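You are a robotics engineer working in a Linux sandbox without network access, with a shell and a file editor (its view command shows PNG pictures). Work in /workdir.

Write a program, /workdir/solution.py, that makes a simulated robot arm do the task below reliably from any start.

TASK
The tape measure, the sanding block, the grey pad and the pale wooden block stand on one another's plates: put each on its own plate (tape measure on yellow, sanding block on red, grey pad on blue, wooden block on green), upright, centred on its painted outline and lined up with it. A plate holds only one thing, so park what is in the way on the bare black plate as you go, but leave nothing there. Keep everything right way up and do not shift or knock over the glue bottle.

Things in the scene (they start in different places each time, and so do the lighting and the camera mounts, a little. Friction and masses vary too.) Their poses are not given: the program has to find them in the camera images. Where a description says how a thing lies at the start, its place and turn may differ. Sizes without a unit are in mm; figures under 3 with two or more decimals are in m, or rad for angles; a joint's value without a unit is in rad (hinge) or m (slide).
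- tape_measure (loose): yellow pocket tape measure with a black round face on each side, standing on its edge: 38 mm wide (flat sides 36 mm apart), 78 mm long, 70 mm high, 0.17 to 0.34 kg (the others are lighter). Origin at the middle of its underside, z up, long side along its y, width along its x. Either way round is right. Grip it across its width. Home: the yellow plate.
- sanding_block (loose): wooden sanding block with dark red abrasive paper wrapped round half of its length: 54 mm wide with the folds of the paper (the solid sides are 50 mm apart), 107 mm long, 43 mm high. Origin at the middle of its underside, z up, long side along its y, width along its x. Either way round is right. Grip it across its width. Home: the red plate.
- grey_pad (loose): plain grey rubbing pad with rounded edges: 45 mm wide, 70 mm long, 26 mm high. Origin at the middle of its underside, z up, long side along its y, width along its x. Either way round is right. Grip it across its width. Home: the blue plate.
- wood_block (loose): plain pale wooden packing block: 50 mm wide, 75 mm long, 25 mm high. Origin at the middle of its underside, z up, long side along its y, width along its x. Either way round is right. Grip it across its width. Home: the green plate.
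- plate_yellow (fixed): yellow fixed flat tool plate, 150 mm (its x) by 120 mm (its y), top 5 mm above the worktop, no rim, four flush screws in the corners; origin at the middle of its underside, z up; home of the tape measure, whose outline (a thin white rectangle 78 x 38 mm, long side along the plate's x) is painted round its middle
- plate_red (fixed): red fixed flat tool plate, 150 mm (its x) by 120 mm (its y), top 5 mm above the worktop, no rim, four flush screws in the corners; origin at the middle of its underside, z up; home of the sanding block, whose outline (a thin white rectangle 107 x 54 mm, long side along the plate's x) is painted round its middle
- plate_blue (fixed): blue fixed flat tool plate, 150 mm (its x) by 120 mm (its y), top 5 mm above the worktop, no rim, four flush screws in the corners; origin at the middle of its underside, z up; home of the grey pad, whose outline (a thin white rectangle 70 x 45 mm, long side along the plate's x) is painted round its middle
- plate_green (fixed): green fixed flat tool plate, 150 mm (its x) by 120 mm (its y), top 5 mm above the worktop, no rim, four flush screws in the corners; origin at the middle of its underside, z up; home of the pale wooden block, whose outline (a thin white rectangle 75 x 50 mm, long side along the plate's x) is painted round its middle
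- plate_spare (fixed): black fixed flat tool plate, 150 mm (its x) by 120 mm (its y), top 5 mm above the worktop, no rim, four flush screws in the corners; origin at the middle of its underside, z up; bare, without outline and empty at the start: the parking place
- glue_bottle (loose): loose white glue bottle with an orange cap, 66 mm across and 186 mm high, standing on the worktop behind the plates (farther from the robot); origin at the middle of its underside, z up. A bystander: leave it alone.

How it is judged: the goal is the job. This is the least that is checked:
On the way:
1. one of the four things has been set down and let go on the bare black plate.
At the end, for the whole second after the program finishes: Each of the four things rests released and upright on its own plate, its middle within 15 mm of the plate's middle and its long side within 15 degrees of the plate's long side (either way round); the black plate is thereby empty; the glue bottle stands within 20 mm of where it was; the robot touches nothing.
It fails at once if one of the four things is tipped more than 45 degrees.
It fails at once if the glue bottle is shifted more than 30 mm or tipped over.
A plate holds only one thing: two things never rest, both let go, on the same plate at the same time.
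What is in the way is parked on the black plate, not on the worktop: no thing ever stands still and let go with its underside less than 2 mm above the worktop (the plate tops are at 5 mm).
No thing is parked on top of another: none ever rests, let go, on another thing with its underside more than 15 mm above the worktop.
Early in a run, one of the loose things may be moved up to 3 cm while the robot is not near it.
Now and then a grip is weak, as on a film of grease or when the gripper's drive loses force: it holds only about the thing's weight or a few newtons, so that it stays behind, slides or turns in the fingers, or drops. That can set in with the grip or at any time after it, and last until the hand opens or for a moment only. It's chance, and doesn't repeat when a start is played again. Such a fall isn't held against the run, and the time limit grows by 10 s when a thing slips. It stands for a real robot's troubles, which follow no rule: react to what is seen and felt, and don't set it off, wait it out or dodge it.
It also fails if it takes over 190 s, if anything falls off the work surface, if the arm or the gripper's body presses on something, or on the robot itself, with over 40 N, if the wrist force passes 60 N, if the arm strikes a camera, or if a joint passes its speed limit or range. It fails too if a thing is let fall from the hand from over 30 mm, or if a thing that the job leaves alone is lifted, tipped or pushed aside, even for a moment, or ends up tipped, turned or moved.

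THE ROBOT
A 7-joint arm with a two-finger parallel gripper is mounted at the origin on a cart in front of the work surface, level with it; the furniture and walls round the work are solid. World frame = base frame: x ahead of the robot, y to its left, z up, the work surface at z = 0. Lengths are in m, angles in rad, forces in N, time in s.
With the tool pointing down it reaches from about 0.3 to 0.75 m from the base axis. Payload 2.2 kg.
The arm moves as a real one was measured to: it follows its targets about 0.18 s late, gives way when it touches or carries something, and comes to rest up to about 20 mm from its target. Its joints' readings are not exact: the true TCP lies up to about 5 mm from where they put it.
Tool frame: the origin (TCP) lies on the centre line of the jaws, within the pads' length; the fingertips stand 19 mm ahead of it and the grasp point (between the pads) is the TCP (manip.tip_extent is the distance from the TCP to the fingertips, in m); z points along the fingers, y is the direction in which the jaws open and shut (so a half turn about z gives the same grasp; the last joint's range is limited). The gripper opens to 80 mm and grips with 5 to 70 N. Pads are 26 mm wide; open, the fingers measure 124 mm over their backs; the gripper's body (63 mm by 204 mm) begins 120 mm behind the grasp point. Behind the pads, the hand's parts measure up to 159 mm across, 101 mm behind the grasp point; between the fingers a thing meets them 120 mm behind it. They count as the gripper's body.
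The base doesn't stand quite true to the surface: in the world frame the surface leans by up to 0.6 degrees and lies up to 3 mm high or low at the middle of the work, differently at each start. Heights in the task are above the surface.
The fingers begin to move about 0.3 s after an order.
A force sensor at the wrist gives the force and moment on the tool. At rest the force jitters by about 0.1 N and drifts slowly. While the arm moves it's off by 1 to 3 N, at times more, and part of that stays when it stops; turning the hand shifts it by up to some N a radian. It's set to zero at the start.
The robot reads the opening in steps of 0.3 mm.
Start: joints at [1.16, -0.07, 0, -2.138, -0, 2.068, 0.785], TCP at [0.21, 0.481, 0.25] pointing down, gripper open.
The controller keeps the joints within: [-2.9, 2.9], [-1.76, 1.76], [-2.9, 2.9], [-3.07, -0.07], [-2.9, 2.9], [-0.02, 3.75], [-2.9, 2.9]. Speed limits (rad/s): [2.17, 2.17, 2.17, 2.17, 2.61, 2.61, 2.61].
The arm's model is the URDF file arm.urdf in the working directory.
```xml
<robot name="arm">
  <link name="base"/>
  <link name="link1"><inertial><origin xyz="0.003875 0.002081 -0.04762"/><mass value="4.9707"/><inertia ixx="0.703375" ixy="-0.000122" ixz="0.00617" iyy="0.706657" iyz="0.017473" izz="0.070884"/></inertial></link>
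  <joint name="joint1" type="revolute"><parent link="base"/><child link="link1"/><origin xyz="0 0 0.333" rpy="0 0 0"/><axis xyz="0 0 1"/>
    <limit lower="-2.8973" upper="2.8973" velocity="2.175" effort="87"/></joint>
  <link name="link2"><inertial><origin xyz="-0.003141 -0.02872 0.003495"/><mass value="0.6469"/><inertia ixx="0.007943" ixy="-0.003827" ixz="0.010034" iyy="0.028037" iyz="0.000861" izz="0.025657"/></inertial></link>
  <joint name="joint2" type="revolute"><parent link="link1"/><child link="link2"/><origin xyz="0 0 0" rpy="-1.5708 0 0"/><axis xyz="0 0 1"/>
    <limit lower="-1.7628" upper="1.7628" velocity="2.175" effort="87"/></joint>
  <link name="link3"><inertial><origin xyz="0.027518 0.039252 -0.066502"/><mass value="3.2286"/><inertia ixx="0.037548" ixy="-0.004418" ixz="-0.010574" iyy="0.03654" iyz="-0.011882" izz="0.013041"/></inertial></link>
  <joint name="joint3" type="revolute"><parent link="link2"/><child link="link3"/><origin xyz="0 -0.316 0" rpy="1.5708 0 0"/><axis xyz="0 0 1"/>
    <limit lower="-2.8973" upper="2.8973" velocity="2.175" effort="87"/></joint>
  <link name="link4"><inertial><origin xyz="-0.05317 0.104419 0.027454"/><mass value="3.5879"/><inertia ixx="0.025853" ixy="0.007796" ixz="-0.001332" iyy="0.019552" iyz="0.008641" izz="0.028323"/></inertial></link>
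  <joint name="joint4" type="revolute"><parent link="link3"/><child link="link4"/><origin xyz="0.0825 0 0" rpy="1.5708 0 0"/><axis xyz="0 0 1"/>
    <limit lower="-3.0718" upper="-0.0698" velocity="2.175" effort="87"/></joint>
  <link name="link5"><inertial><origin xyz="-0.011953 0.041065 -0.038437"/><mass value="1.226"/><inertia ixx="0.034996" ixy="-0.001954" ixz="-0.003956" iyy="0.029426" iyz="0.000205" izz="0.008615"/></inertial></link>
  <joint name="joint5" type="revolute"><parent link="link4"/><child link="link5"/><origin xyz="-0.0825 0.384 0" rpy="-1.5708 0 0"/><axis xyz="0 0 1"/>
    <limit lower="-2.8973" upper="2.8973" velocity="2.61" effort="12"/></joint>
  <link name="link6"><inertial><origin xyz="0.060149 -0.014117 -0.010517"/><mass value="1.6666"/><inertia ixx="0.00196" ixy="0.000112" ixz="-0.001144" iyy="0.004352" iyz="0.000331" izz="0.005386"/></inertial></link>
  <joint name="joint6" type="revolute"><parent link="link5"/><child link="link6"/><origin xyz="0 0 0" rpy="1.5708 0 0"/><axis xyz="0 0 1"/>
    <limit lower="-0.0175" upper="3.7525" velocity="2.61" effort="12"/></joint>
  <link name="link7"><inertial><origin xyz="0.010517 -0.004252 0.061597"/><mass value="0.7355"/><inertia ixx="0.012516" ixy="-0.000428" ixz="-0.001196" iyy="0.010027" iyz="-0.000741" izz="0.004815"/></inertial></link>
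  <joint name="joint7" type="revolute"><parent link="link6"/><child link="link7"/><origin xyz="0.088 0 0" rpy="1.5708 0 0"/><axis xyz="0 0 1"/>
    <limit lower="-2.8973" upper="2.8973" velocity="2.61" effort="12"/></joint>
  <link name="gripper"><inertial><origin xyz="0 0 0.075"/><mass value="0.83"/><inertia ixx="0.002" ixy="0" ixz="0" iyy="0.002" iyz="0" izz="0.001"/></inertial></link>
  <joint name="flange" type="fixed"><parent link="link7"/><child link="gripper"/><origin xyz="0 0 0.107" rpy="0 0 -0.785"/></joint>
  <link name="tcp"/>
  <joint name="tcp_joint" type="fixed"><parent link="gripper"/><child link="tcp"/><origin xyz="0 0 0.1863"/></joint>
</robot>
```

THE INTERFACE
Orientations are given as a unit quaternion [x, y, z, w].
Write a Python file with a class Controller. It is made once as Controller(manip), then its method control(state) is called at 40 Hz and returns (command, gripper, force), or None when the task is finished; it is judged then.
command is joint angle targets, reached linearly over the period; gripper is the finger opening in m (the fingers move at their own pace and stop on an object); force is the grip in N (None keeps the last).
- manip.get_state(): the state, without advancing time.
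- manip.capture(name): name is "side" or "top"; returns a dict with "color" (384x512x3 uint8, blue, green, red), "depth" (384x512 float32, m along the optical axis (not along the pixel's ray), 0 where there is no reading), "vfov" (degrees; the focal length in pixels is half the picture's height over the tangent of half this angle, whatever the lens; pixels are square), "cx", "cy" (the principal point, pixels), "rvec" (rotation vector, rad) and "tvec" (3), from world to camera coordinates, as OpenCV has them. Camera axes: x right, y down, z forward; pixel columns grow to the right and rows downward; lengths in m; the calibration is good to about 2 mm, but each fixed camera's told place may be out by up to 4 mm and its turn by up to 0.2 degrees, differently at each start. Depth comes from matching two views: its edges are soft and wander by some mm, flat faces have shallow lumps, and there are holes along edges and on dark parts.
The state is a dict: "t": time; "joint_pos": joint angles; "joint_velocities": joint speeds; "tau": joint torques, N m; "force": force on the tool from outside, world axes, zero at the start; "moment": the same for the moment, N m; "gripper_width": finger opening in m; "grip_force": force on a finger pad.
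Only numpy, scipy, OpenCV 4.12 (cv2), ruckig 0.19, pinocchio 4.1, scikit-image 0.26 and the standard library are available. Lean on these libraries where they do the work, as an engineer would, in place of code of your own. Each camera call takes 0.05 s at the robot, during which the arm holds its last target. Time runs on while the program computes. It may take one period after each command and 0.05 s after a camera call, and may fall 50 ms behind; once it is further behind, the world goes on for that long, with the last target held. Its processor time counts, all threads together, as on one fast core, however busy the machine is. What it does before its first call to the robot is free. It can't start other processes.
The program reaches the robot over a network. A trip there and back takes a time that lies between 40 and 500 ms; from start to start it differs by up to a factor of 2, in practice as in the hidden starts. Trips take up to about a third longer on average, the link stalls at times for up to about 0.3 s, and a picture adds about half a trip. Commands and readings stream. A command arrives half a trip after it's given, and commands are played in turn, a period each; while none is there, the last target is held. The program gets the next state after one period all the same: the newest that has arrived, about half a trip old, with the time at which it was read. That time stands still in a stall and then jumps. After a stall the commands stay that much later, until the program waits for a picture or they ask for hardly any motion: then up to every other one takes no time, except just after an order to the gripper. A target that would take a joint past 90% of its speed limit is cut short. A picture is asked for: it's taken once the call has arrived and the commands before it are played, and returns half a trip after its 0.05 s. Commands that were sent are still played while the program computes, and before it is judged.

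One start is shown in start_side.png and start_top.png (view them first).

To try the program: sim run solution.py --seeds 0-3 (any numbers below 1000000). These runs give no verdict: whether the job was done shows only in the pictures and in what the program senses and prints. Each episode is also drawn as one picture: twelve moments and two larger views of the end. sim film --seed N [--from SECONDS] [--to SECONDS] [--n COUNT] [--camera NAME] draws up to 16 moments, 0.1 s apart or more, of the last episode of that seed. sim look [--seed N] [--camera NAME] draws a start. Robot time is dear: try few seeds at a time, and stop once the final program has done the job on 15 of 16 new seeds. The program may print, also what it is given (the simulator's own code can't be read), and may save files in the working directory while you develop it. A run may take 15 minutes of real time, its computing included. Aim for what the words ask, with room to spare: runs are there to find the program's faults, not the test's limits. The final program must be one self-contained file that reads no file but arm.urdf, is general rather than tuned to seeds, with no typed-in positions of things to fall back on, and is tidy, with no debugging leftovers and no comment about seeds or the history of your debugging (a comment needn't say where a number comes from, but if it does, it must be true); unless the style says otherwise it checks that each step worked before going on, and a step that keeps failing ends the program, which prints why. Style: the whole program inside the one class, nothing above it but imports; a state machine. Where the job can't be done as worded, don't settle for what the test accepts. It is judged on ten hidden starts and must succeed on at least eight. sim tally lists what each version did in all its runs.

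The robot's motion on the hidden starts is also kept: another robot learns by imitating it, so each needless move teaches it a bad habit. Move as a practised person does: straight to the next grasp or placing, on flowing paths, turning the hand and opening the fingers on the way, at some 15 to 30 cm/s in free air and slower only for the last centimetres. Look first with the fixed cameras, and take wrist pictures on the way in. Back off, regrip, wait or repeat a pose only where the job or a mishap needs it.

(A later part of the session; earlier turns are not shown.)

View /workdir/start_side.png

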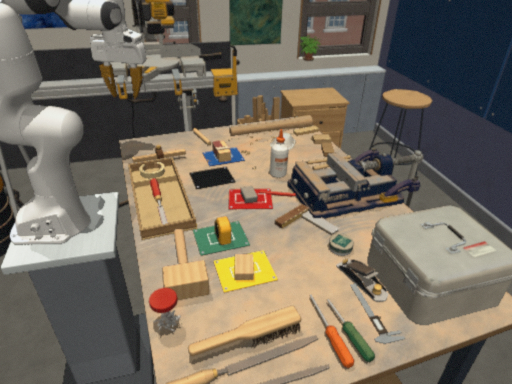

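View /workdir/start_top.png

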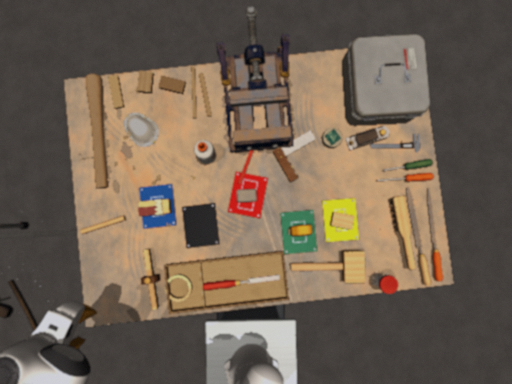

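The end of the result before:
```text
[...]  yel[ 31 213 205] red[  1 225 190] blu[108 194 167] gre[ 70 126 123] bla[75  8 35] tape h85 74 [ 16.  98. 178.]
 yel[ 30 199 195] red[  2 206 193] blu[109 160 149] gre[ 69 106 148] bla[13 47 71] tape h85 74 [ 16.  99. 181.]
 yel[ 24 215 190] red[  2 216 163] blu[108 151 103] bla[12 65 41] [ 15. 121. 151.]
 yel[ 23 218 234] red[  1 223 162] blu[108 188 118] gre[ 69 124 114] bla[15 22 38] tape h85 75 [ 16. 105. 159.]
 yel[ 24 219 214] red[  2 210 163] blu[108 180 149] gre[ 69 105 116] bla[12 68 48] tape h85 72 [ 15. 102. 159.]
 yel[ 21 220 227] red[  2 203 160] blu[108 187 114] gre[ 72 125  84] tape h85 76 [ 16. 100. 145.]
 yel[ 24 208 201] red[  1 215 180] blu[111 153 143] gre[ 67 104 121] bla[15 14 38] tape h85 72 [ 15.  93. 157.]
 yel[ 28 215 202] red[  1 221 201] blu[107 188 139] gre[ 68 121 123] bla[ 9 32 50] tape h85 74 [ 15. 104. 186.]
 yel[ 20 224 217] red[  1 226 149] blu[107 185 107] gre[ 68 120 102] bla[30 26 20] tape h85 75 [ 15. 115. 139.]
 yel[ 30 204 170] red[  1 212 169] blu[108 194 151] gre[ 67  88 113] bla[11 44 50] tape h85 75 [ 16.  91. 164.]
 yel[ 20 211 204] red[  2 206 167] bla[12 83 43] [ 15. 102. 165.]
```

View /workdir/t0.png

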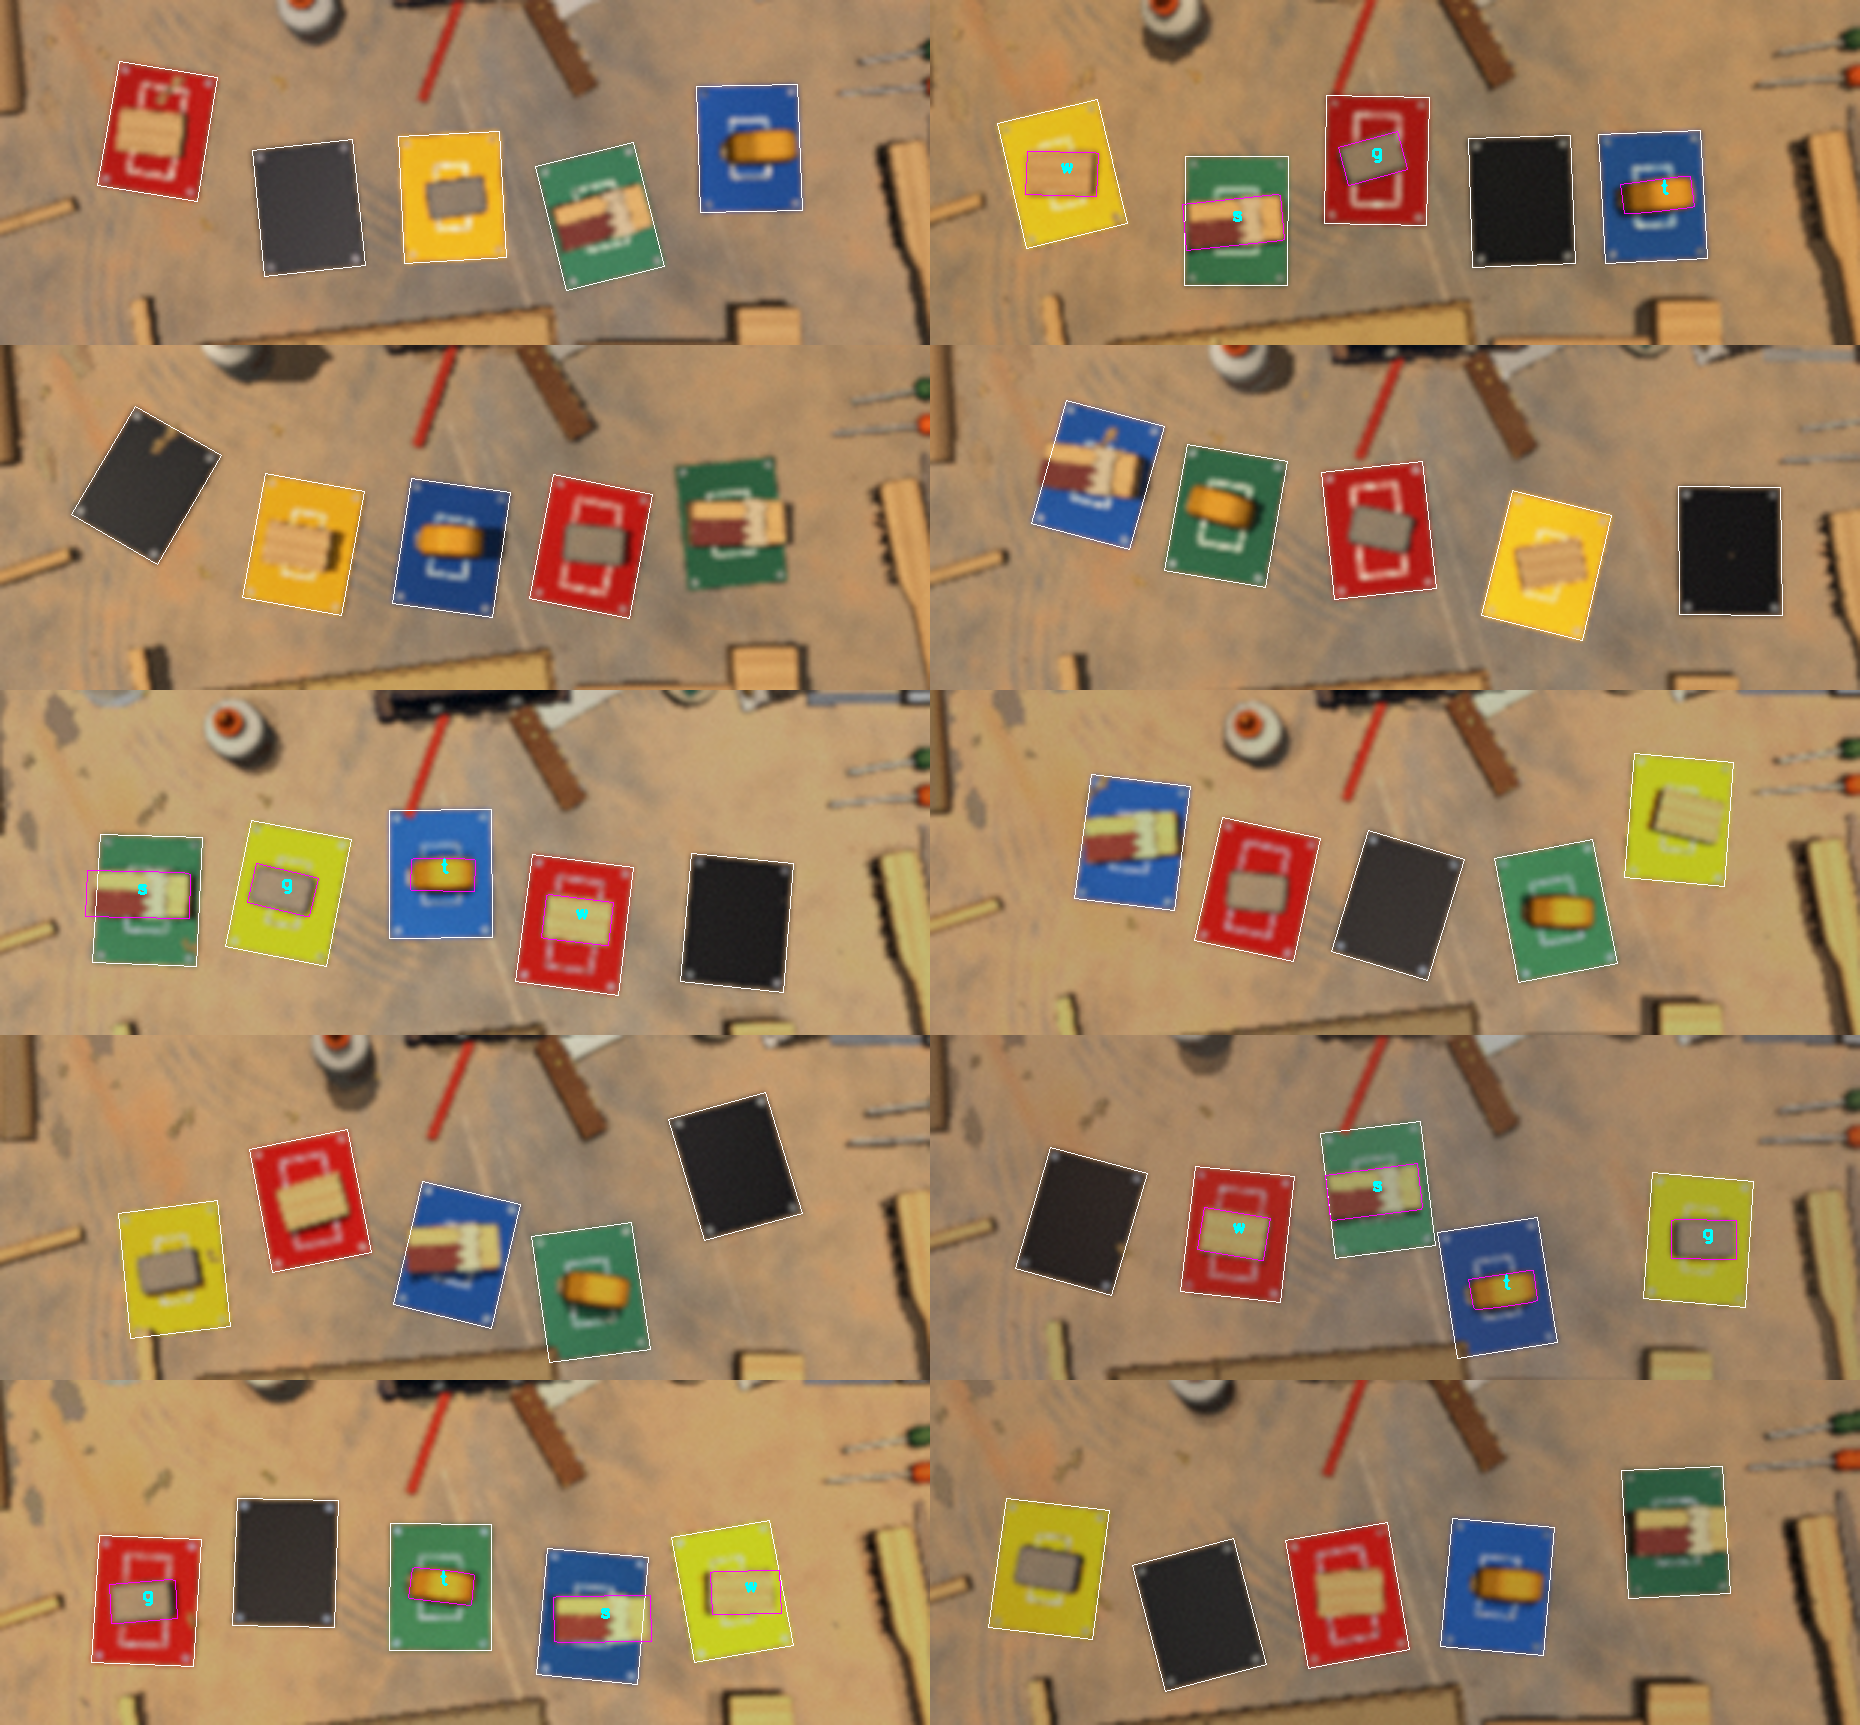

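```bash
cd /workdir; cat > ed.py <<'E'
import re
def sub_method(name,new,fn='solution.py'):
    s=open(fn).read()
    m=re.search(r'(    @staticmethod\n)?    def %s\(.*?(?=\n\n    (def |@|# ---)|\n*\Z)'%name,s,re.S)
    open(fn,'w').write(s[:m.start()]+new.strip('\n')+s[m.end():])
def rep(a,b,fn='solution.py'):
    s=open(fn).read();assert s.count(a)==1,(s.count(a),a);open(fn,'w').write(s.replace(a,b))
E
cat > e1.py <<'E'
from ed import *
sub_method('_match_rectangle','''
    def _templates(self, size):
        """Masks of a rectangle and of a rim round it at every angle, with their matching filters."""
        x, y = (np.mgrid[:self.MAP, :self.MAP] - self.MAP // 2) * self.CELL
        outside = np.array([self._outside(np.dstack([x, y]), (0, 0, angle), size) for angle in self.ANGLES])
        inner = np.clip(0.5 - outside / self.CELL, 0, 1).astype(np.float32)
        rim = np.clip(0.5 - (outside - 0.012) / self.CELL, 0, 1).astype(np.float32) - inner
        return inner, rim, fft.rfft2(fft.ifftshift(inner - rim, axes=(1, 2)))

    def _match_rectangle(self, evidence, templates, reach):
        """Best fit of a rectangle to a square map (+1 part of it, -1 not, 0 unknown).

        Returns its pose relative to the map's middle and the mean evidence inside and round it.
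        """
        inner, rim, filters = templates
        steps = int(reach / self.CELL)
        window = slice(self.MAP // 2 - steps, self.MAP // 2 + steps + 1)
        scores = fft.irfft2(filters * fft.rfft2(evidence))[:, window, window]
        k, i, j = np.unravel_index(np.argmax(scores), scores.shape)
        centred = np.roll(evidence, (steps - i, steps - j), axis=(0, 1))
        pose = np.array([(i - steps) * self.CELL, (j - steps) * self.CELL, self.ANGLES[k]])
        return pose, np.average(centred, weights=inner[k]), np.average(centred, weights=rim[k])
''')
sub_method('_fit_outline','''
    def _fit_edges(self, view, corners, pose, doubt, ridges=()):
        """Refines a convex body's pose until its silhouette and ridges lie on colour edges.

        `doubt` is the expected error of `pose`; `ridges` are pairs of indices into `corners`.
        """
        pixels, _ = self._project(view, self._placed(corners, pose))
        hull = cv2.convexHull(pixels.astype(np.float32), returnPoints=False).ravel()
        local, normals = [], []
        for a, b in sorted({tuple(sorted(edge)) for edge in (*zip(hull, np.roll(hull, -1)), *ridges)}):
            edge = pixels[b] - pixels[a]
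            length = np.linalg.norm(edge)
            count = int(round(length / 1.2))
            if count:
                local.append(corners[a] + np.outer((np.arange(count) + 0.5) / count, corners[b] - corners[a]))
                normals.append(np.tile([edge[1] / length, -edge[0] / length], (count, 1)))
        local, normals = np.vstack(local), np.vstack(normals)
        pixels, depths = self._project(view, self._placed(local, pose))

        pitch, span, half = 0.125, 56, 5  # samples across each edge, in pixels and in counts
        across = pixels[:, None] + normals[:, None] * pitch * np.arange(-span - half, span + half + 1)[:, None]
        profile = self._sample(view.color, across, cv2.INTER_CUBIC).astype(np.float32)
        contrast = np.sqrt(np.linalg.norm(profile[:, 2 * half:] - profile[:, :-2 * half], axis=2) + 10)
        measured = self._sample(view.depth, pixels[:, None], cv2.INTER_NEAREST)[:, 0]
        contrast[(measured > 0) & (measured < depths - 0.035)] = 0
        slopes = np.array([
            np.sum((self._project(view, self._placed(local, pose + step))[0] - pixels) * normals, axis=1)
            for step in np.diag(doubt)]) / pitch

        best = np.zeros(3)
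        for count, step in ((4, 0.6), (2, 0.2)):
            trials = best + step * (np.indices((2 * count + 1,) * 3).reshape(3, -1).T - count)
            index = np.clip(np.rint(trials @ slopes).astype(int) + span, 0, 2 * span)
            scores = contrast[np.arange(len(local)), index].mean(axis=1) - 0.08 * np.sum(trials**2, axis=1)
            best = trials[np.argmax(scores)]
        return pose + best * doubt

    def _fit_plate(self, view, pose, doubt):
        corners = np.array(list(product((-0.5, 0.5), (-0.5, 0.5), (1.0,)))) * self.PLATE
        return self._fit_edges(view, corners, pose, doubt)
''')
rep('''        cell, count = 0.004, 401
        x, y = np.mgrid[:count, :count] * cell
        grid = np.dstack([x - 0.3, y - 0.8, np.full_like(x, self.PLATE[2])])
        pixels = self._project(view, grid.reshape(-1, 3))[0].reshape(count, count, 2)
''','''        x, y = np.mgrid[0.15:0.9:self.CELL, -0.85:0.85:self.CELL]
        grid = np.dstack([x, y, np.full_like(x, self.PLATE[2])])
        pixels = self._project(view, grid.reshape(-1, 3))[0].reshape(*x.shape, 2)
''')
s=open('solution.py').read()
a=s.index('        corners = np.array(list(product((-0.5, 0.5), (-0.5, 0.5), (1.0,)))) * self.PLATE\n        plates = {}');b=s.index('        return plates')
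open('solution.py','w').write(s[:a]+'''        plates = {}
        span = int(self.PLATE[1] / self.CELL)
        for name, colour in colours.items():
            j, i = cv2.minMaxLoc(cv2.blur((colour & flat).astype(np.float32), (span, span)))[3]
            evidence = np.where(colour & flat, 1, np.where(raised, 0, -1)).astype(np.float32)
            patch = cv2.getRectSubPix(evidence, (self.MAP, self.MAP), (j - 0.5, i - 0.5))
            pose, inside, _ = self._match_rectangle(patch, self.plate_templates, 0.045)
            if inside > 0.15:
                plates[name] = self._fit_plate(view, pose + [*grid[i, j, :2], 0], (0.003, 0.003, 0.05))
'''+s[b:])
sub_method('_corners','''
    @staticmethod
    def _shape(thing):
        """Corners of a thing's convex shape, and the ridges round a flat top."""
        length, width, height = thing.size
        if thing.round_top:
            arc = np.linspace(0, np.pi, 9)
            bulge = [np.sign(a) * np.abs(a) ** 0.8 for a in (np.cos(arc), np.sin(arc))]
            profile, ridges = [(-0.5, 0), (0.5, 0), *zip(0.5 * bulge[0], 0.5 + 0.5 * bulge[1])], ()
            length, width = length - 0.005, width - 0.004  # the hook and the round faces stick out
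        else:
            profile, ridges = [(-0.5, 1), (0.5, 1), (-0.5, 0), (0.5, 0)], ((0, 1), (2, 3), (0, 2), (1, 3))
        return np.array([(u * length, side * width, w * height) for u, w in profile for side in (-0.5, 0.5)]), ridges
''')
sub_method('_locate','''
    def _locate(self, view, thing, near, reach):
        """The pose of a thing standing upright within reach of a place; None if not clearly seen."""
        half, top = reach + 0.08, self.PLATE[2] + thing.size[2]
        box = np.array(list(product((-half, half), (-half, half), (0, top)))) + [near[0], near[1], 0]
        pixels, _ = self._project(view, box)
        (u0, v0), (u1, v1) = np.maximum([pixels.min(axis=0), pixels.max(axis=0)], 0).astype(int)
        points = view.points[v0:v1 + 1, u0:u1 + 1].reshape(-1, 3)
        points = points[points[:, 2] < top + 0.012]
        index = np.rint((points[:, :2] - near[:2]) / self.CELL).astype(int) + self.MAP // 2
        on_map = np.all((index >= 0) & (index < self.MAP), axis=1)
        points, index = points[on_map], index[on_map] @ [self.MAP, 1]
        own = points[:, 2] > 0.6 * top
        for other in self.things.values():
            if other is not thing and other.pose is not None:
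                own &= self._outside(points, other.pose, other.size) > 0.004
        if own.sum() < 30:
            return None
        votes, density = (
            cv2.GaussianBlur(np.bincount(index, weights, self.MAP**2).reshape(self.MAP, -1).astype(np.float32),
                             (0, 0), 0.9)
            for weights in (np.where(own, 1.0, -1.0), None))
        pose, inside, around = self._match_rectangle(votes / (density + 0.03), thing.templates, reach)
        pose[:2] += near[:2]
        self.dbg = pose.copy(), inside, around
        heights = points[own & (self._outside(points, pose, thing.size) < 0), 2]
        if inside < 0.5 or around > 0 or abs(np.percentile(heights, 85) - top) > 0.009:
            return None
        corners, ridges = self._shape(thing)
        return self._fit_edges(view, corners + [0, 0, self._base(pose)], pose, (0.003, 0.003, 0.08), ridges)
''')
rep('''        pairs = [(thing.pose, self._locate(side, thing, thing.pose, 0.02)) for thing in self.things.values()]
        shifts = [(a - b)[:2] for a, b in pairs if b is not None]
        if shifts:
            self.mounts["side"].translation += np.r_[np.median(shifts, axis=0), 0]
''','''        shifts = [plate - self._fit_plate(side, plate, (0.006, 0.006, 0.01)) for plate in self.plates.values()]
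        self.dbg2 = np.array(shifts), planes
        self.mounts["side"] = pin.SE3(np.eye(3), np.median(shifts, axis=0) * [1, 1, 0]) * self.mounts["side"]
''')
rep('0.4 * self._worktop','0.6 * self._worktop')
rep('Ruckig, Trajectory\n','Ruckig, Trajectory\nfrom scipy import fft\n')
rep('''        self.plates = {}
''','''        for thing in self.things.values():
            thing.round_top = thing.name == "tape measure"
            thing.templates = self._templates(np.multiply(thing.size[:2], 0.88 if thing.round_top else 1))
        self.plate_templates = self._templates(self.PLATE)
        self.plates = {}
''')
rep('''    OPEN = 0.080
''','''    # Maps for matching rectangles: cell size, cells along a side, angles tried.
    CELL, MAP, ANGLES = 0.003, 128, np.radians(np.arange(-90, 90, 6))

    OPEN = 0.080
''')
rep('(value < 0.55 * wood) & ((saturation < 85) | (value < 0.3 * wood))','(value < 0.55 * wood) & ((saturation < 70) | ((value < 0.36 * wood) & (saturation < 110)))')
rep('c._corners(t,.005)','c._shape(t)[0]+[0,0,.005]','tp.py')
rep("D.append(None if p is None else np.r_[(p-th.pose)[:2]*1e3,np.degrees(c._turn(p[2]-th.pose[2]))])","""d=lambda p:np.r_[(p-th.pose)[:2]*1e3,np.degrees(c._turn(p[2]-th.pose[2]))]
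        D.append('None%.2f,%.2f'%c.dbg[1:] if p is None else d(p));sd=c.dbg;c._locate(v,th,th.pose+[.01,.0113,0],.045)
        A.setdefault(th.name,[]).append(np.r_[d(p) if p is not None else [np.nan]*3,d(sd[0]),d(c.dbg[0]),10*np.array(sd[1:]),10*np.array(c.dbg[1:])])""",'tp.py')
rep("  out=[]\n","  out=[];A={}\n",'tp.py')
rep("*D,","*D,np.std(c.dbg2[0],axis=0)[:2]*1e3,np.array(c.dbg2[1])[:,:2].ravel()*57,",'tp.py')
rep("  out+=","  for k,a in A.items(): print(k,'(side colour, side depth, top depth, scores)',np.nanmean(a,0),np.nanstd(a,0),np.nanmin(a,0),np.nanmax(a,0),sep='\\n')\n  out+=",'tp.py')
E
python3 e1.py; OMP_NUM_THREADS=1 python3 tp.py
```

```text
1.27 0.027 [4.7] [-1.2  4.8  4.5] [  3.6  10.2 -13.4] [ 0.6  9.6 -2.3] [ 1.2  7.2 -0.9] [0.  2.4 0.9] [0.5 2.3] [ 0.4 -0.   0.5  0.1] bottle 224 239
0.21 0.026 [2.1] [-4.8  8.4  1.5] [ 0.   4.2 -4.2] [-0.6  4.8 -0.9] [1.2 4.8 2.3] [2.4 9.6 3.2] [0.5 1. ] [-0.6  0.1 -0.5 -0.1] bottle 229 227
0.23 0.025 [-0.9] [ 3.6  1.2 -1.3] [0.6 2.4 6. ] [ 3.   6.6 -0.9] [ 3.   9.  -2.3] [-0.6 11.4  5.1] [0.9 1.2] [0.1 0.5 0.2 0.6] bottle 196 236
0.22 0.022 [-2.3] [ 4.8  1.2 -0.6] None0.29,-0.65 [-1.8  4.8 -0.5] [1.2 6.6 0. ] [ 1.2  6.6 -2.3] [0.8 1.4] [-0.1  0.3 -0.1  0.5] bottle 176 168
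0.22 0.020 [0.9] [-1.2  8.4 -4.7] [-1.2  1.8 -0.9] [-3.6 -3.6 -1.4] [1.8 9.  0.9] [2.4 4.8 0.5] [1.5 2.7] [-0.5 -0.1 -0.4  0. ] bottle 177 175
0.16 0.017 [2.] [ 2.4  8.4 -5.5] [ 1.2  9.  -2.3] [-1.2  6.6 -1.4] [ 0.6 11.4  0.5] [ 0.6  6.6 -2.3] [1.2 2. ] [-0.3  0.5 -0.   0.6] bottle 170 174
0.14 0.015 [3.6] [10.8  1.2  1.7] [0.6 6.6 2.8] [1.2 9.6 0. ] [ 2.4  6.  -7. ] [-1.8  6.  -0.5] [1.2 0.8] [-0.5 -0.2 -0.4  0. ] bottle 174 173
0.14 0.016 [-3.3] [-1.2  3.6 -6.3] [ 0.6  6.  -5.6] [ 0.6  5.4 -3.2] [ 0.6  9.  -1.8] [ 1.8  6.  -0.9] [1.  1.9] [-0.4 -0.  -0.4  0.1] bottle 242 243
0.14 0.015 [2.6] [-1.2 12.  -1.7] [-0.6  7.8 -5.1] [ 1.8 17.4  0.4] None0.49,-0.67 [1.2 9.6 0.9] [0.  3.3] [-0.4 -0.  -0.3 -0. ] bottle 216 305
0.14 0.017 [-0.7] [ 4.8  4.8 -2.8] [ 3.6  9.  -7.4] [ 0.   4.2 -0.9] [1.2 7.2 0. ] [0.6 4.2 0. ] [0.5 1.2] [0.4 0.5 0.3 0.5] bottle 260 277
0.14 0.017 [-2.3] [ 2.4  2.4 -5.7] [ 1.8 10.2 -1.4] [0.  7.8 0.9] [ 0.   6.6 -0.9] [ 0.6  7.2 -1.8] [1.  1.6] [-0.4  0.4 -0.5  0.4] bottle 148 150
0.13 0.015 [8.5] [-3.6  4.8 -2.9] [  3.   16.2 -10.2] [2.4 7.2 0. ] [ 4.2 11.4  4.2] [2.4 4.8 0. ] [0.6 2.8] [-0.1 -0.2  0.2 -0.1] bottle 204 211
0.15 0.017 [-1.3] [ 6.   4.8 -0.8] None0.47,-0.51 [ 0.  -4.8 -0.9] [-0.6  6.  -0.4] [2.4 4.2 0.9] [0.9 1.4] [ 0.3 -0.2  0.4 -0.3] bottle 252 252
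0.14 0.016 [-4.3] [ 4.8  3.6 -2. ] None0.46,-0.49 [ 2.4 22.8  0.9] [ 1.8  3.6 -0.9] [0.6 5.4 2.8] [0.5 1.3] [-0.2  0.1 -0.5  0.2] bottle 172 240
0.15 0.017 [-0.6] [ 1.2 10.8  0.3] [0.  9.  6.5] [0.6 5.4 0. ] [-1.8  6.6 -1.8] [1.2 6.6 0. ] [0.5 2.6] [ 0.  -0.3  0.3 -0.2] bottle 224 223
0.13 0.015 [-1.4] [-1.2  3.6 -2.5] None0.49,-0.58 [ 0.6  6.6 -1.4] [ 0.   6.6 -0.9] [-1.8  4.2  1.4] [0.5 1. ] [-0.2 -0.4  0.  -0.3] bottle 202 202
0.14 0.017 [-1.8] [1.2 7.2 2.3] [ 0.6  7.8 -3.2] [-0.6  6.6 -2.3] [1.8 6.6 0. ] [ 1.2  6.  -2.3] [0.6 1. ] [-0.2  0.5  0.   0.5] bottle 235 238
0.13 0.015 [-3.9] [0.  7.2 3.1] None0.45,-0.55 [1.8 7.2 0. ] [ 2.4  6.6 -6. ] [-1.8 12.6 -0.5] [0.5 1.9] [0.  0.4 0.1 0.3] bottle 168 169
0.13 0.014 [0.5] [ 3.6  6.  -5.5] None0.46,-0.45 [ 1.8 15.6  2.3] [ 1.2  5.4 -0.9] [-1.2  5.4 -0.5] [0.6 1.9] [0.2 0.2 0.5 0.3] bottle 191 182
0.14 0.017 [1.7] [ 3.6  9.6 -0.4] [ 3.6  3.  -9.2] [1.2 9.6 1.4] [3.  9.6 1.4] [ 1.2  6.  -2.8] [0.6 1.6] [0.3 0.4 0.3 0.4] bottle 192 219
data/h1799219042724673180.pkl FAIL all five plates ['yellow', 'red', 'blue', 'green']
0.13 0.015 [-12.7] [ 8.4 10.8 -1.4] [ 0.6  3.6 -3.2] [ 0.6  1.2 -1.8] [ 1.8  7.2 -0.9] [ 6.  26.4  1.3] [0.6 1.5] [-0.4 -0.1 -0.7 -0.2] bottle 218 220
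0.13 0.022 [0.4] [ 2.4  7.2 -4.5] [ 3.  14.4 -5.1] [0.6 4.8 0. ] [ 0.   4.2 -6.5] [ 1.8  4.8 -0.9] [1.2 2.1] [-0.3 -0.1 -0.4 -0. ] bottle 199 199
0.23 0.020 [-1.5] [ 4.8  6.  -7.4] [ 0.6  8.4 -1.8] [ 1.2 18.   0. ] [0.6 3.  2.8] [ 4.2  2.4 -2.3] [1.4 2.7] [ 0.2 -0.3  0.1 -0.1] bottle 216 238
0.14 0.016 [2.8] [-1.2 14.4  2.4] [  4.2   8.4 -12. ] [-0.6  4.2 -2.3] [ 1.2  4.2 -2.8] [0.  7.8 2.8] [0.6 2.5] [0.2 0.6 0.4 0.4] bottle 193 195
data/h1799219055667061264.pkl FAIL all five plates ['yellow', 'red', 'green', 'black']
tape measure
(side colour, side depth, top depth, scores)
[ 1.4  7.7 -3.9  1.6  5.9 -7.4 -0.8 -1.5 -0.2  6.  -5.3  7.6 -7.3]
[1.6 3.8 5.3 2.4 5.8 9.4 1.7 1.6 3.1 1.2 0.8 0.6 0.6]
[ -1.2   1.8 -13.4  -3.   -6.  -38.3  -5.   -3.7  -5.1   2.9  -7.    5.9  -8.5]
[ 4.2 16.2  6.5  9.  18.  11.1  1.   2.3  6.9  7.7 -3.8  8.9 -5.4]
sanding block
(side colour, side depth, top depth, scores)
[ 0.5  7.4 -0.6  2.9 11.8 -2.1 -0.8 -1.   0.2  7.7 -4.1  8.1 -7.3]
[1.4 6.1 1.3 2.  5.4 2.4 1.5 2.7 2.3 0.9 1.3 0.5 0.7]
[-3.6 -4.8 -3.2 -3.   0.  -5.1 -2.  -6.7 -3.7  5.3 -6.5  7.4 -8.6]
[ 3.  22.8  2.3  6.  18.   3.2  1.   5.3  4.2  8.9 -1.6  9.  -5.6]
grey pad
(side colour, side depth, top depth, scores)
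[ 1.3  6.9 -1.   2.9 11.3 -0.5 -0.9 -1.2 -0.5  6.9 -6.2  7.4 -7.9]
[1.3 2.2 2.7 2.2 2.9 4.7 1.9 2.1 2.5 1.  0.7 0.5 0.5]
[ -1.8   3.   -7.   -3.    6.  -13.4  -5.   -3.7  -6.    4.9  -7.7   6.4  -8.7]
[ 4.2 11.4  4.2  6.  18.   9.2  1.   2.3  6.9  8.6 -4.8  8.3 -6.6]
wooden block
(side colour, side depth, top depth, scores)
[ 1.   7.1  0.1  2.6 12.4 -0.4 -0.8 -1.2  0.6  7.8 -4.6  7.8 -7.4]
[1.8 4.7 2.  1.6 4.2 3.1 1.5 1.1 2.3 0.7 0.9 0.5 0.7]
[-1.8  2.4 -2.8  0.   6.  -6.5 -2.  -3.7 -2.8  6.6 -6.4  6.9 -8.5]
[ 6.  26.4  5.1  6.  21.   6.   1.  -0.7  5.5  8.9 -2.4  8.7 -6. ]
```

```bash
cd /workdir; cat > e2.py <<'E'
from ed import *
rep("(-0.5, 0.5), (-0.5, 0.5), (1.0,)","(-0.5, 0.5), (-0.5, 0.5), (0, 1)")
E
python3 e2.py; OMP_NUM_THREADS=1 python3 tp.py | cut -c1-130; cat > tq.py <<'E'
from tp import *
fs=sorted(glob.glob('data/[gh]*'));o=[]
for i in (20,21,25):
    m=M();m.d=pickle.load(open(fs[i],'rb'));c=Controller(m);r=c._survey()
    v=c._view('top',m.d['top0']);h=cv2.applyColorMap(np.clip((np.nan_to_num(v.points[...,2],nan=-1)+.02)/.09*255,0,255).astype('u1'),cv2.COLORMAP_TURBO)
    hsv=cv2.cvtColor(v.color,cv2.COLOR_BGR2HSV)
    o.append(np.hstack([x[100:300,70:440] for x in (v.color,h,hsv[...,[1,1,1]])]))
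cv2.imwrite('a.png',cv2.resize(np.vstack(o),None,fx=1.7,fy=1.7))
o=[]
for i in (0,3,11,13,21,23,8,18):
    m=M();m.d=pickle.load(open(fs[i],'rb'));c=Controller(m);r=c._survey()
    v=c._view('side',m.d['side0']);im=cv2.resize(v.color[130:310,185:325],None,fx=3.4,fy=3.4,interpolation=cv2.INTER_CUBIC);draw(c,v,im,3.4,185,130);o.append(im)
cv2.imwrite('b.png',np.vstack([np.hstack(o[:4]),np.hstack(o[4:])]))
E
python3 tq.py
```

View /workdir/a.png

View /workdir/b.png

```text
0.45 0.015 [4.7] [-2.4  0.   4.5] [  2.4   4.8 -13.4] [-0.   3.6 -0.9] [ 0.   3.  -2.8] [ 0.  -0.6  1.8] [0.6 1. ] [ 0.4 -0.   0.5
0.14 0.015 [2.1] [-4.8  4.8  1.5] [ 0.   1.2 -3.2] [-0.6  1.8 -0.9] [1.2 1.8 2.3] [ 3.   3.6 -0.5] [0.5 0.8] [-0.6  0.1 -0.5 -0.1]
0.13 0.015 [-0.9] [ 2.4 -2.4 -1.3] [ 0.6  1.2 -4.6] [1.2 2.4 0. ] [ 1.8  6.  -2.3] [ 0.  18.6  5.1] [0.9 1.2] [0.1 0.5 0.2 0.6] bo
0.14 0.014 [-2.3] [ 4.8 -3.6 -0.6] None0.32,-0.65 [-2.4 -1.2 -0.5] [1.2 0.6 0. ] [ 1.2  0.6 -1.4] [1.  0.9] [-0.1  0.3 -0.1  0.5] 
0.14 0.016 [0.9] [-1.2  3.6 -4.7] [-1.2 -2.4 -0.9] [-3.6 -7.8 -0.5] [1.8 4.2 0.9] [3.  3.6 0. ] [1.9 1.4] [-0.5 -0.1 -0.4  0. ] bo
0.14 0.017 [2.] [ 2.4  4.8 -5.5] [ 1.2  5.4 -3.2] [-1.8  1.2 -1.4] [0.6 8.4 0.5] [ 1.2  3.6 -1.8] [0.9 0.5] [-0.3  0.5 -0.   0.6] 
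0.17 0.019 [3.6] [ 9.6 -3.6  1.7] [-0.6  3.   2.8] [0.  3.6 0. ] [ 1.8  1.8 -7.4] [-2.4  0.  -1.4] [1.1 0.6] [-0.5 -0.2 -0.4  0. ]
0.16 0.019 [-3.3] [-1.2 -1.2 -6.3] [ 0.6 -0.6 -6.5] [ 0.6  0.6 -3.2] [ 0.6  3.6 -0.9] [2.4 1.8 0. ] [1.  1.6] [-0.4 -0.  -0.4  0.1
0.16 0.018 [2.6] [-1.2  7.2 -1.7] [-0.6  3.  -6. ] [ 0.6  3.6 -0.5] None0.49,-0.69 [1.2 3.6 0.9] [0.5 2.2] [-0.4 -0.  -0.3 -0. ] b
0.13 0.015 [-0.7] [ 4.8 -0.  -2.8] [ 3.6  6.  -7.4] [ 0.  -0.6 -0.9] [0.6 1.2 0.9] [ 0.   0.  -0.9] [0.  1.6] [0.4 0.5 0.3 0.5] bo
0.13 0.014 [-2.3] [ 2.4 -1.2 -5.7] None0.50,-0.52 [0.  4.8 0.9] [0.  3.6 0. ] [ 0.6  3.6 -0.9] [0.8 1.6] [-0.4  0.4 -0.5  0.4] bot
0.12 0.015 [8.5] [-4.8  1.2 -2.9] [ 1.2 11.4 -9.2] [0.6 9.6 0. ] [3.  8.4 3.2] [1.2 1.2 0. ] [0.6 2.5] [-0.1 -0.2  0.2 -0.1] bottl
0.13 0.014 [-1.3] [ 4.8  1.2 -0.8] [ 0.  -4.2 -2.8] [-1.8 -9.  -1.4] [-1.2  2.4 -0.4] [1.2 1.2 0.9] [1.4 0.5] [ 0.3 -0.2  0.4 -0.3
0.13 0.014 [-4.3] [ 3.6 -1.2 -2. ] None0.46,-0.48 [-0.6  3.6  0. ] [ 0.6 -0.6 -0.9] [-0.6  0.   2.8] [0.6 0.5] [-0.2  0.1 -0.5  0.
0.13 0.015 [-0.6] [1.2 7.2 0.3] [0.  5.4 6.5] [ 2.4  9.6 -1.8] [-1.2  1.8 -2.8] [ 1.2  2.4 -0.9] [0.5 0.9] [ 0.  -0.3  0.3 -0.2] b
0.13 0.015 [-1.4] [-1.2 -1.2 -2.5] None0.47,-0.59 [ 0.6  1.2 -1.4] [ 0.   0.6 -0.9] [ 0.  -1.2 -2.8] [0.5 0.9] [-0.2 -0.4  0.  -0.
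0.13 0.015 [-1.8] [1.2 2.4 2.3] [ 1.2  1.8 -4.2] [ 0.   3.6 -1.4] [ 1.2  2.4 -2.3] [ 2.4  5.4 -0.5] [1.  0.6] [-0.2  0.5  0.   0.5
0.13 0.014 [-3.9] [-1.2  1.2  3.1] None0.46,-0.54 [-1.2  2.4  1.3] [ 1.8  0.6 -5.1] [-3.   9.6 -0.5] [0.5 1.8] [0.  0.4 0.1 0.3] b
0.13 0.014 [0.5] [ 3.6  2.4 -5.5] None0.48,-0.44 [ 1.8 12.6  2.3] [ 1.2  1.8 -0.9] [-1.2  1.2 -0.5] [0.  0.9] [0.2 0.2 0.5 0.3] bo
0.14 0.016 [1.7] [ 2.4  4.8 -0.4] [  3.   -0.6 -10.2] [0.  3.6 1.4] [1.2 3.6 1.4] [ 1.2  1.2 -7.4] [0.8 0.9] [0.3 0.4 0.3 0.4] bot
data/h1799219042724673180.pkl FAIL all five plates ['yellow', 'red', 'blue', 'green']
0.13 0.015 [-12.7] [ 7.2  7.2 -1.4] [ 1.8  0.  -6.5] [-0.6 -3.6 -1.8] [0.  2.4 0. ] [-0.6  3.6 -0.5] [0.9 0.9] [-0.4 -0.1 -0.7 -0.
0.13 0.016 [0.4] [ 2.4  3.6 -4.5] [ 3.  11.4 -5.1] [0.6 1.2 0. ] [ 0.   1.2 -3.2] [ 1.8  1.8 -0.9] [0.9 2.4] [-0.3 -0.1 -0.4 -0. ]
0.14 0.015 [-1.5] [ 3.6  2.4 -7.4] [ 3.   3.6 -5.5] [ 0.  13.8  0. ] [-0.6 -3.   2.8] [ 1.2 -1.8  1.3] [1.5 2.3] [ 0.2 -0.3  0.1 -
0.13 0.015 [2.8] [-1.2  9.6  2.4] [  4.2   5.4 -12.9] [-0.6 -1.8 -3.2] [ 1.2 -0.6 -2.8] [-0.6 -2.4  1.8] [0.6 1.6] [0.2 0.6 0.4 0.
data/h1799219055667061264.pkl FAIL all five plates ['yellow', 'red', 'green', 'black']
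tape measure
(side colour, side depth, top depth, scores)
[ 1.3  3.1 -5.1  1.1  1.8 -7.4 -0.8 -1.3  0.1  6.  -5.3  7.6 -7.3]
[1.6 4.  4.8 2.1 5.4 9.1 1.7 1.5 3.2 1.1 0.8 0.6 0.6]
[ -1.2  -4.2 -13.4  -3.   -6.  -38.3  -5.   -3.7  -5.1   3.2  -7.2   5.9  -8.6]
[ 4.2 11.4  6.5  6.  12.  11.1  1.   2.3  6.9  7.6 -3.8  8.9 -5.4]
sanding block
(side colour, side depth, top depth, scores)
[-0.2  2.5 -0.6  2.1  7.4 -2.4 -0.8 -1.2  0.1  7.7 -4.1  8.1 -7.3]
[1.3 5.3 1.3 2.  5.1 2.5 1.5 2.4 2.3 0.9 1.3 0.5 0.7]
[-3.6 -9.  -3.2 -3.  -3.  -6.9 -2.  -6.7 -3.7  5.3 -6.3  7.4 -8.6]
[ 2.4 13.8  2.3  6.  15.   3.2  1.   5.3  4.2  8.8 -1.5  9.  -5.7]
grey pad
(side colour, side depth, top depth, scores)
[ 0.7  2.4 -0.9  2.1  6.8 -0.2 -0.8 -1.2 -0.2  6.9 -6.2  7.4 -7.9]
[1.  2.6 2.4 2.  2.8 4.  1.9 2.1 2.9 1.  0.7 0.5 0.5]
[-1.2 -3.  -7.4 -3.   0.  -7.8 -5.  -3.7 -6.   4.9 -7.6  6.4 -8.7]
[ 3.   8.4  3.2  6.  12.   9.2  1.   2.3  6.9  8.5 -4.7  8.3 -6.6]
wooden block
(side colour, side depth, top depth, scores)
[ 0.6  2.5 -0.3  2.3  8.  -0.7 -0.5 -1.2  0.6  7.8 -4.6  7.8 -7.4]
[1.5 4.2 2.2 2.  4.9 2.9 1.5 1.1 2.2 0.7 0.8 0.5 0.7]
[-3.  -2.4 -7.4  0.   0.  -7.4 -2.  -3.7 -4.2  6.7 -6.3  6.8 -8.5]
[ 3.  18.6  5.1  6.  18.   6.   1.  -0.7  4.6  8.9 -2.7  8.7 -6. ]
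```

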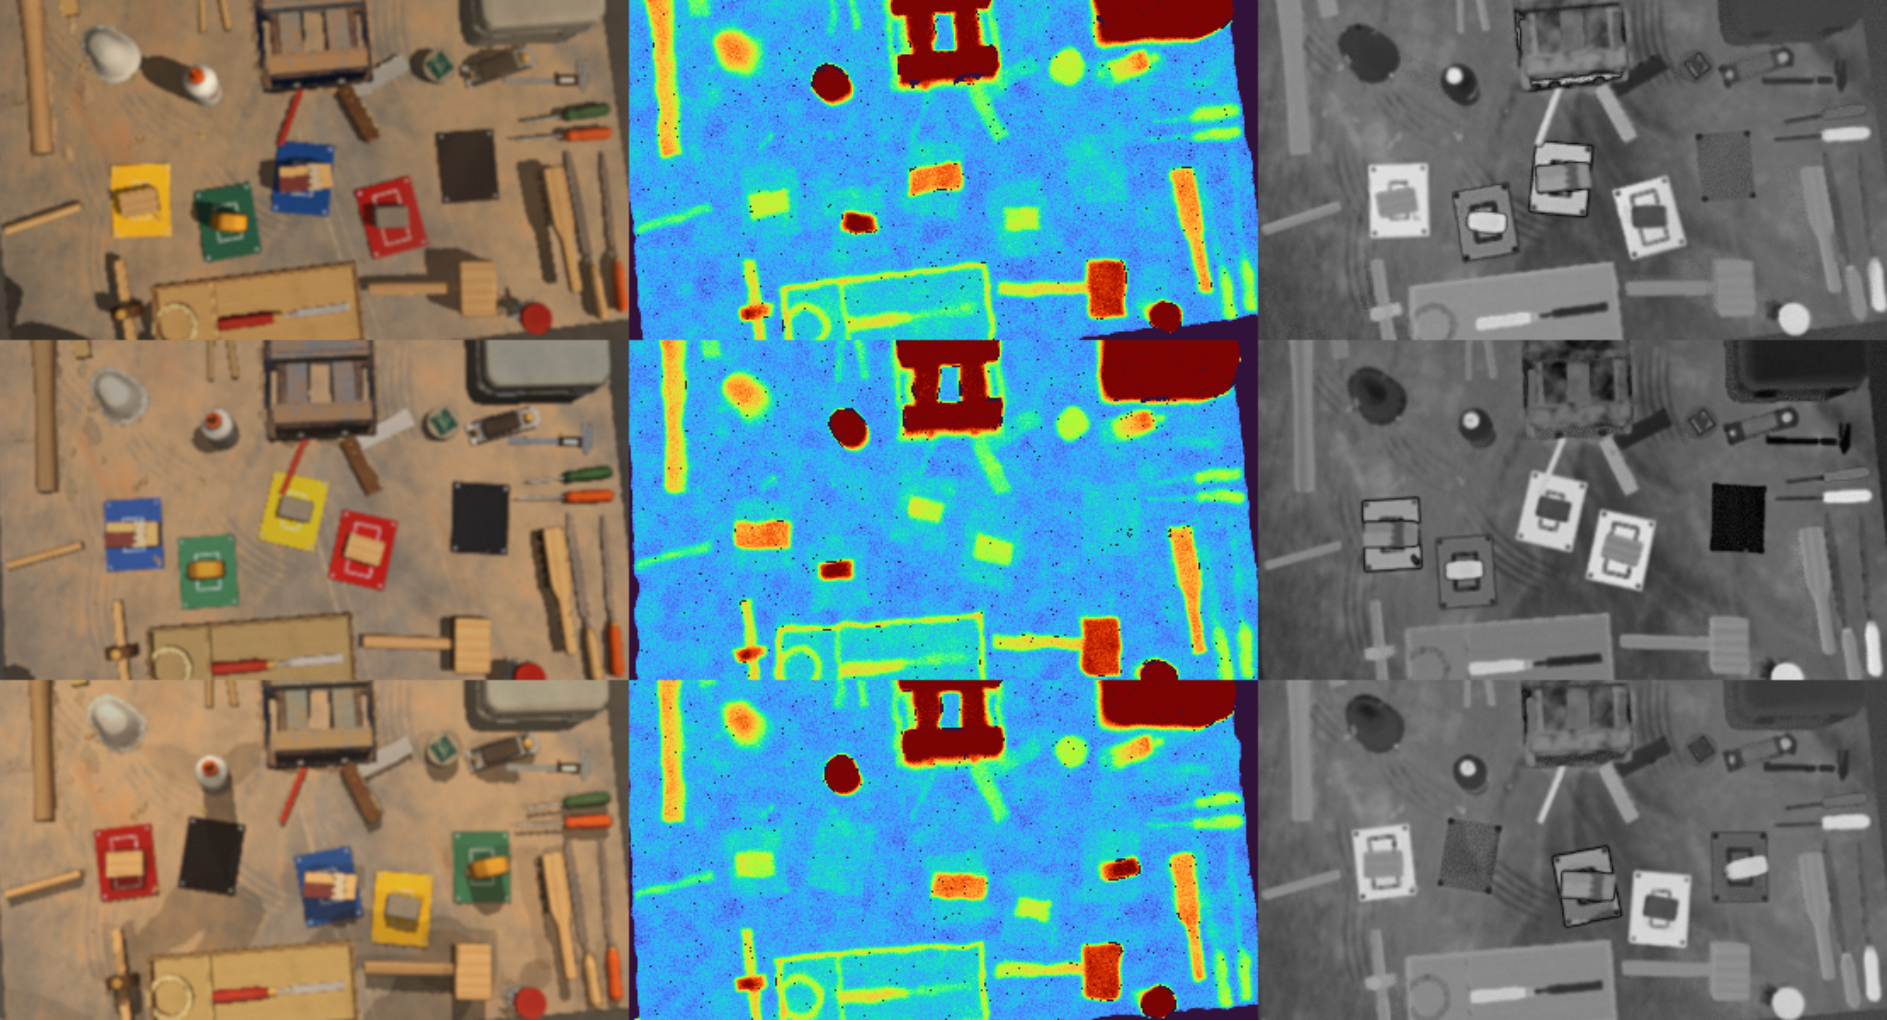

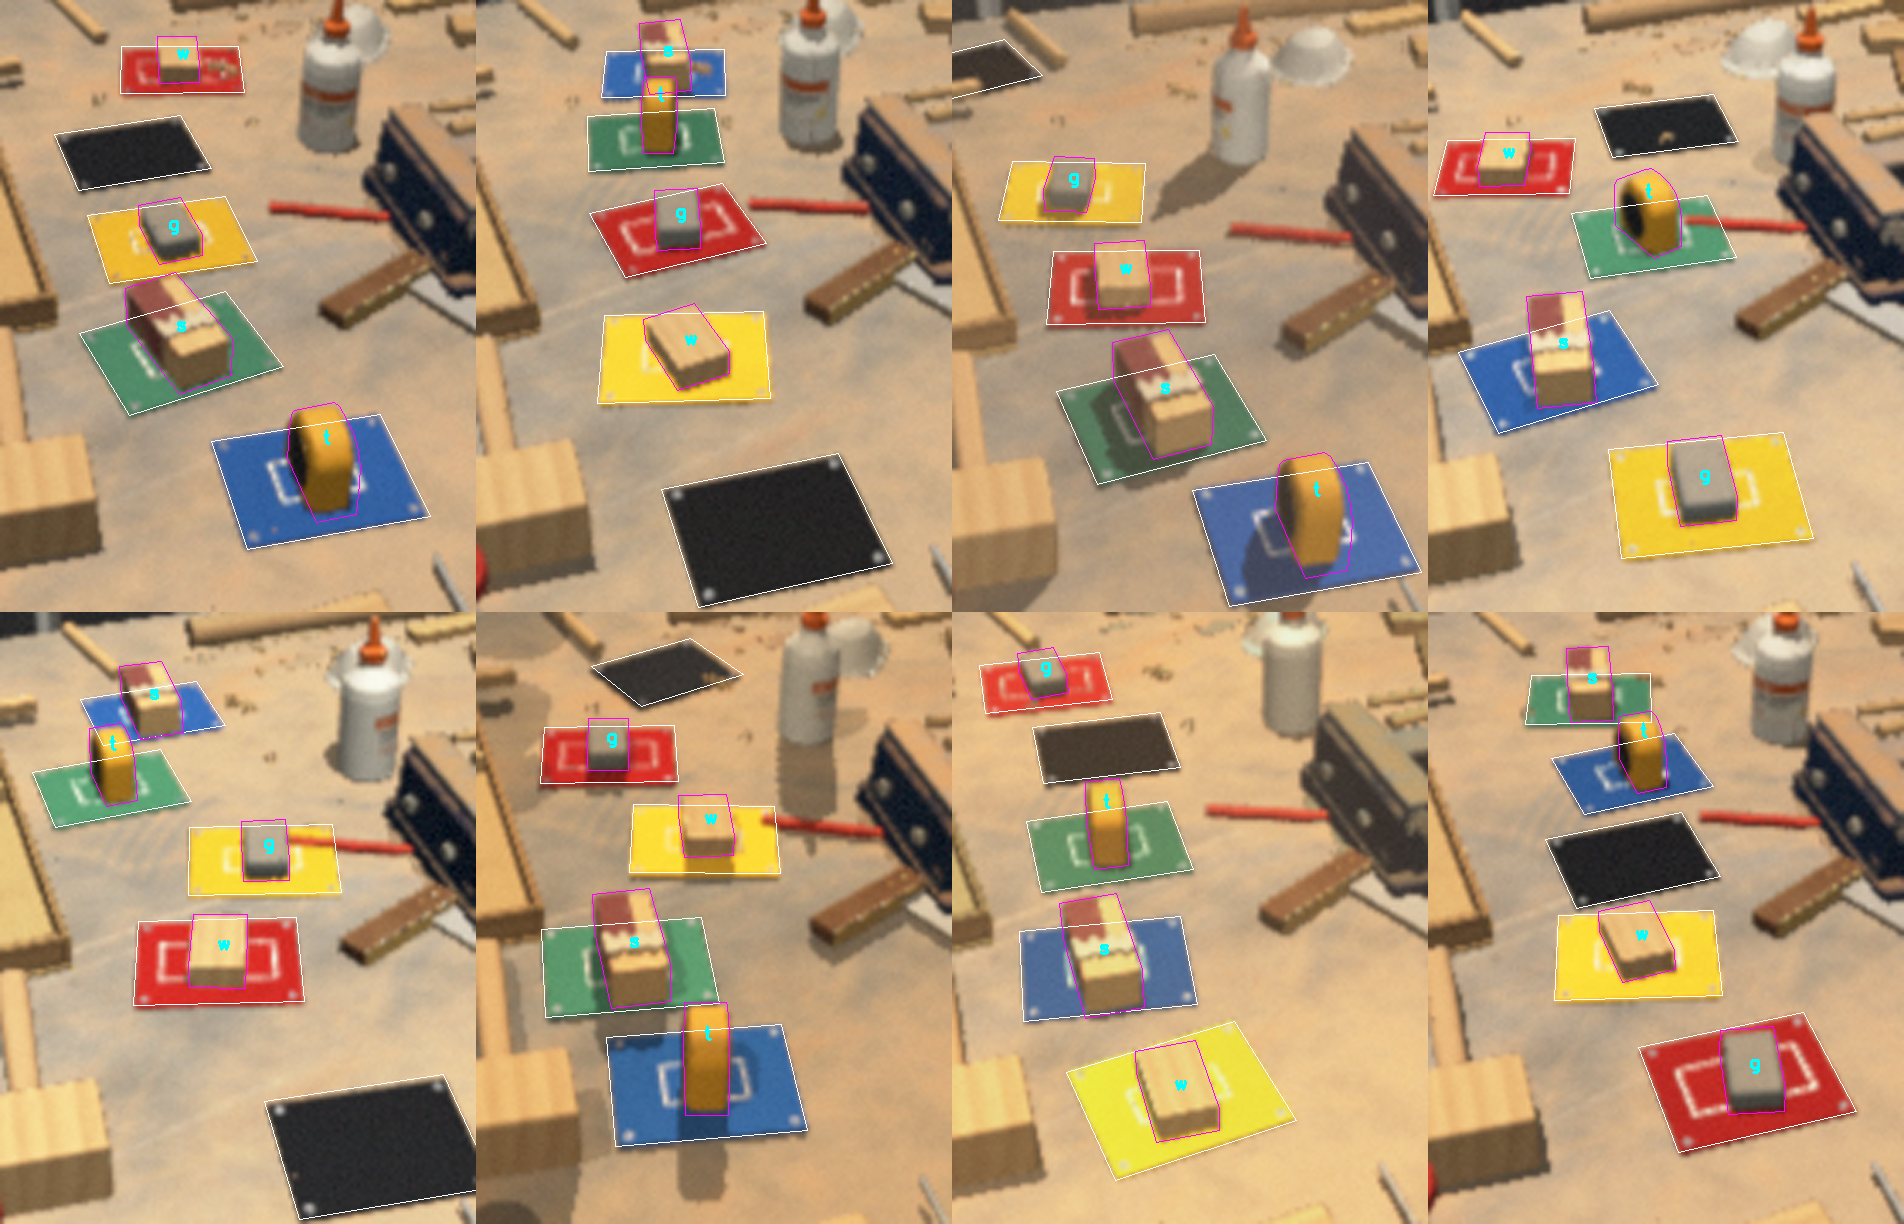

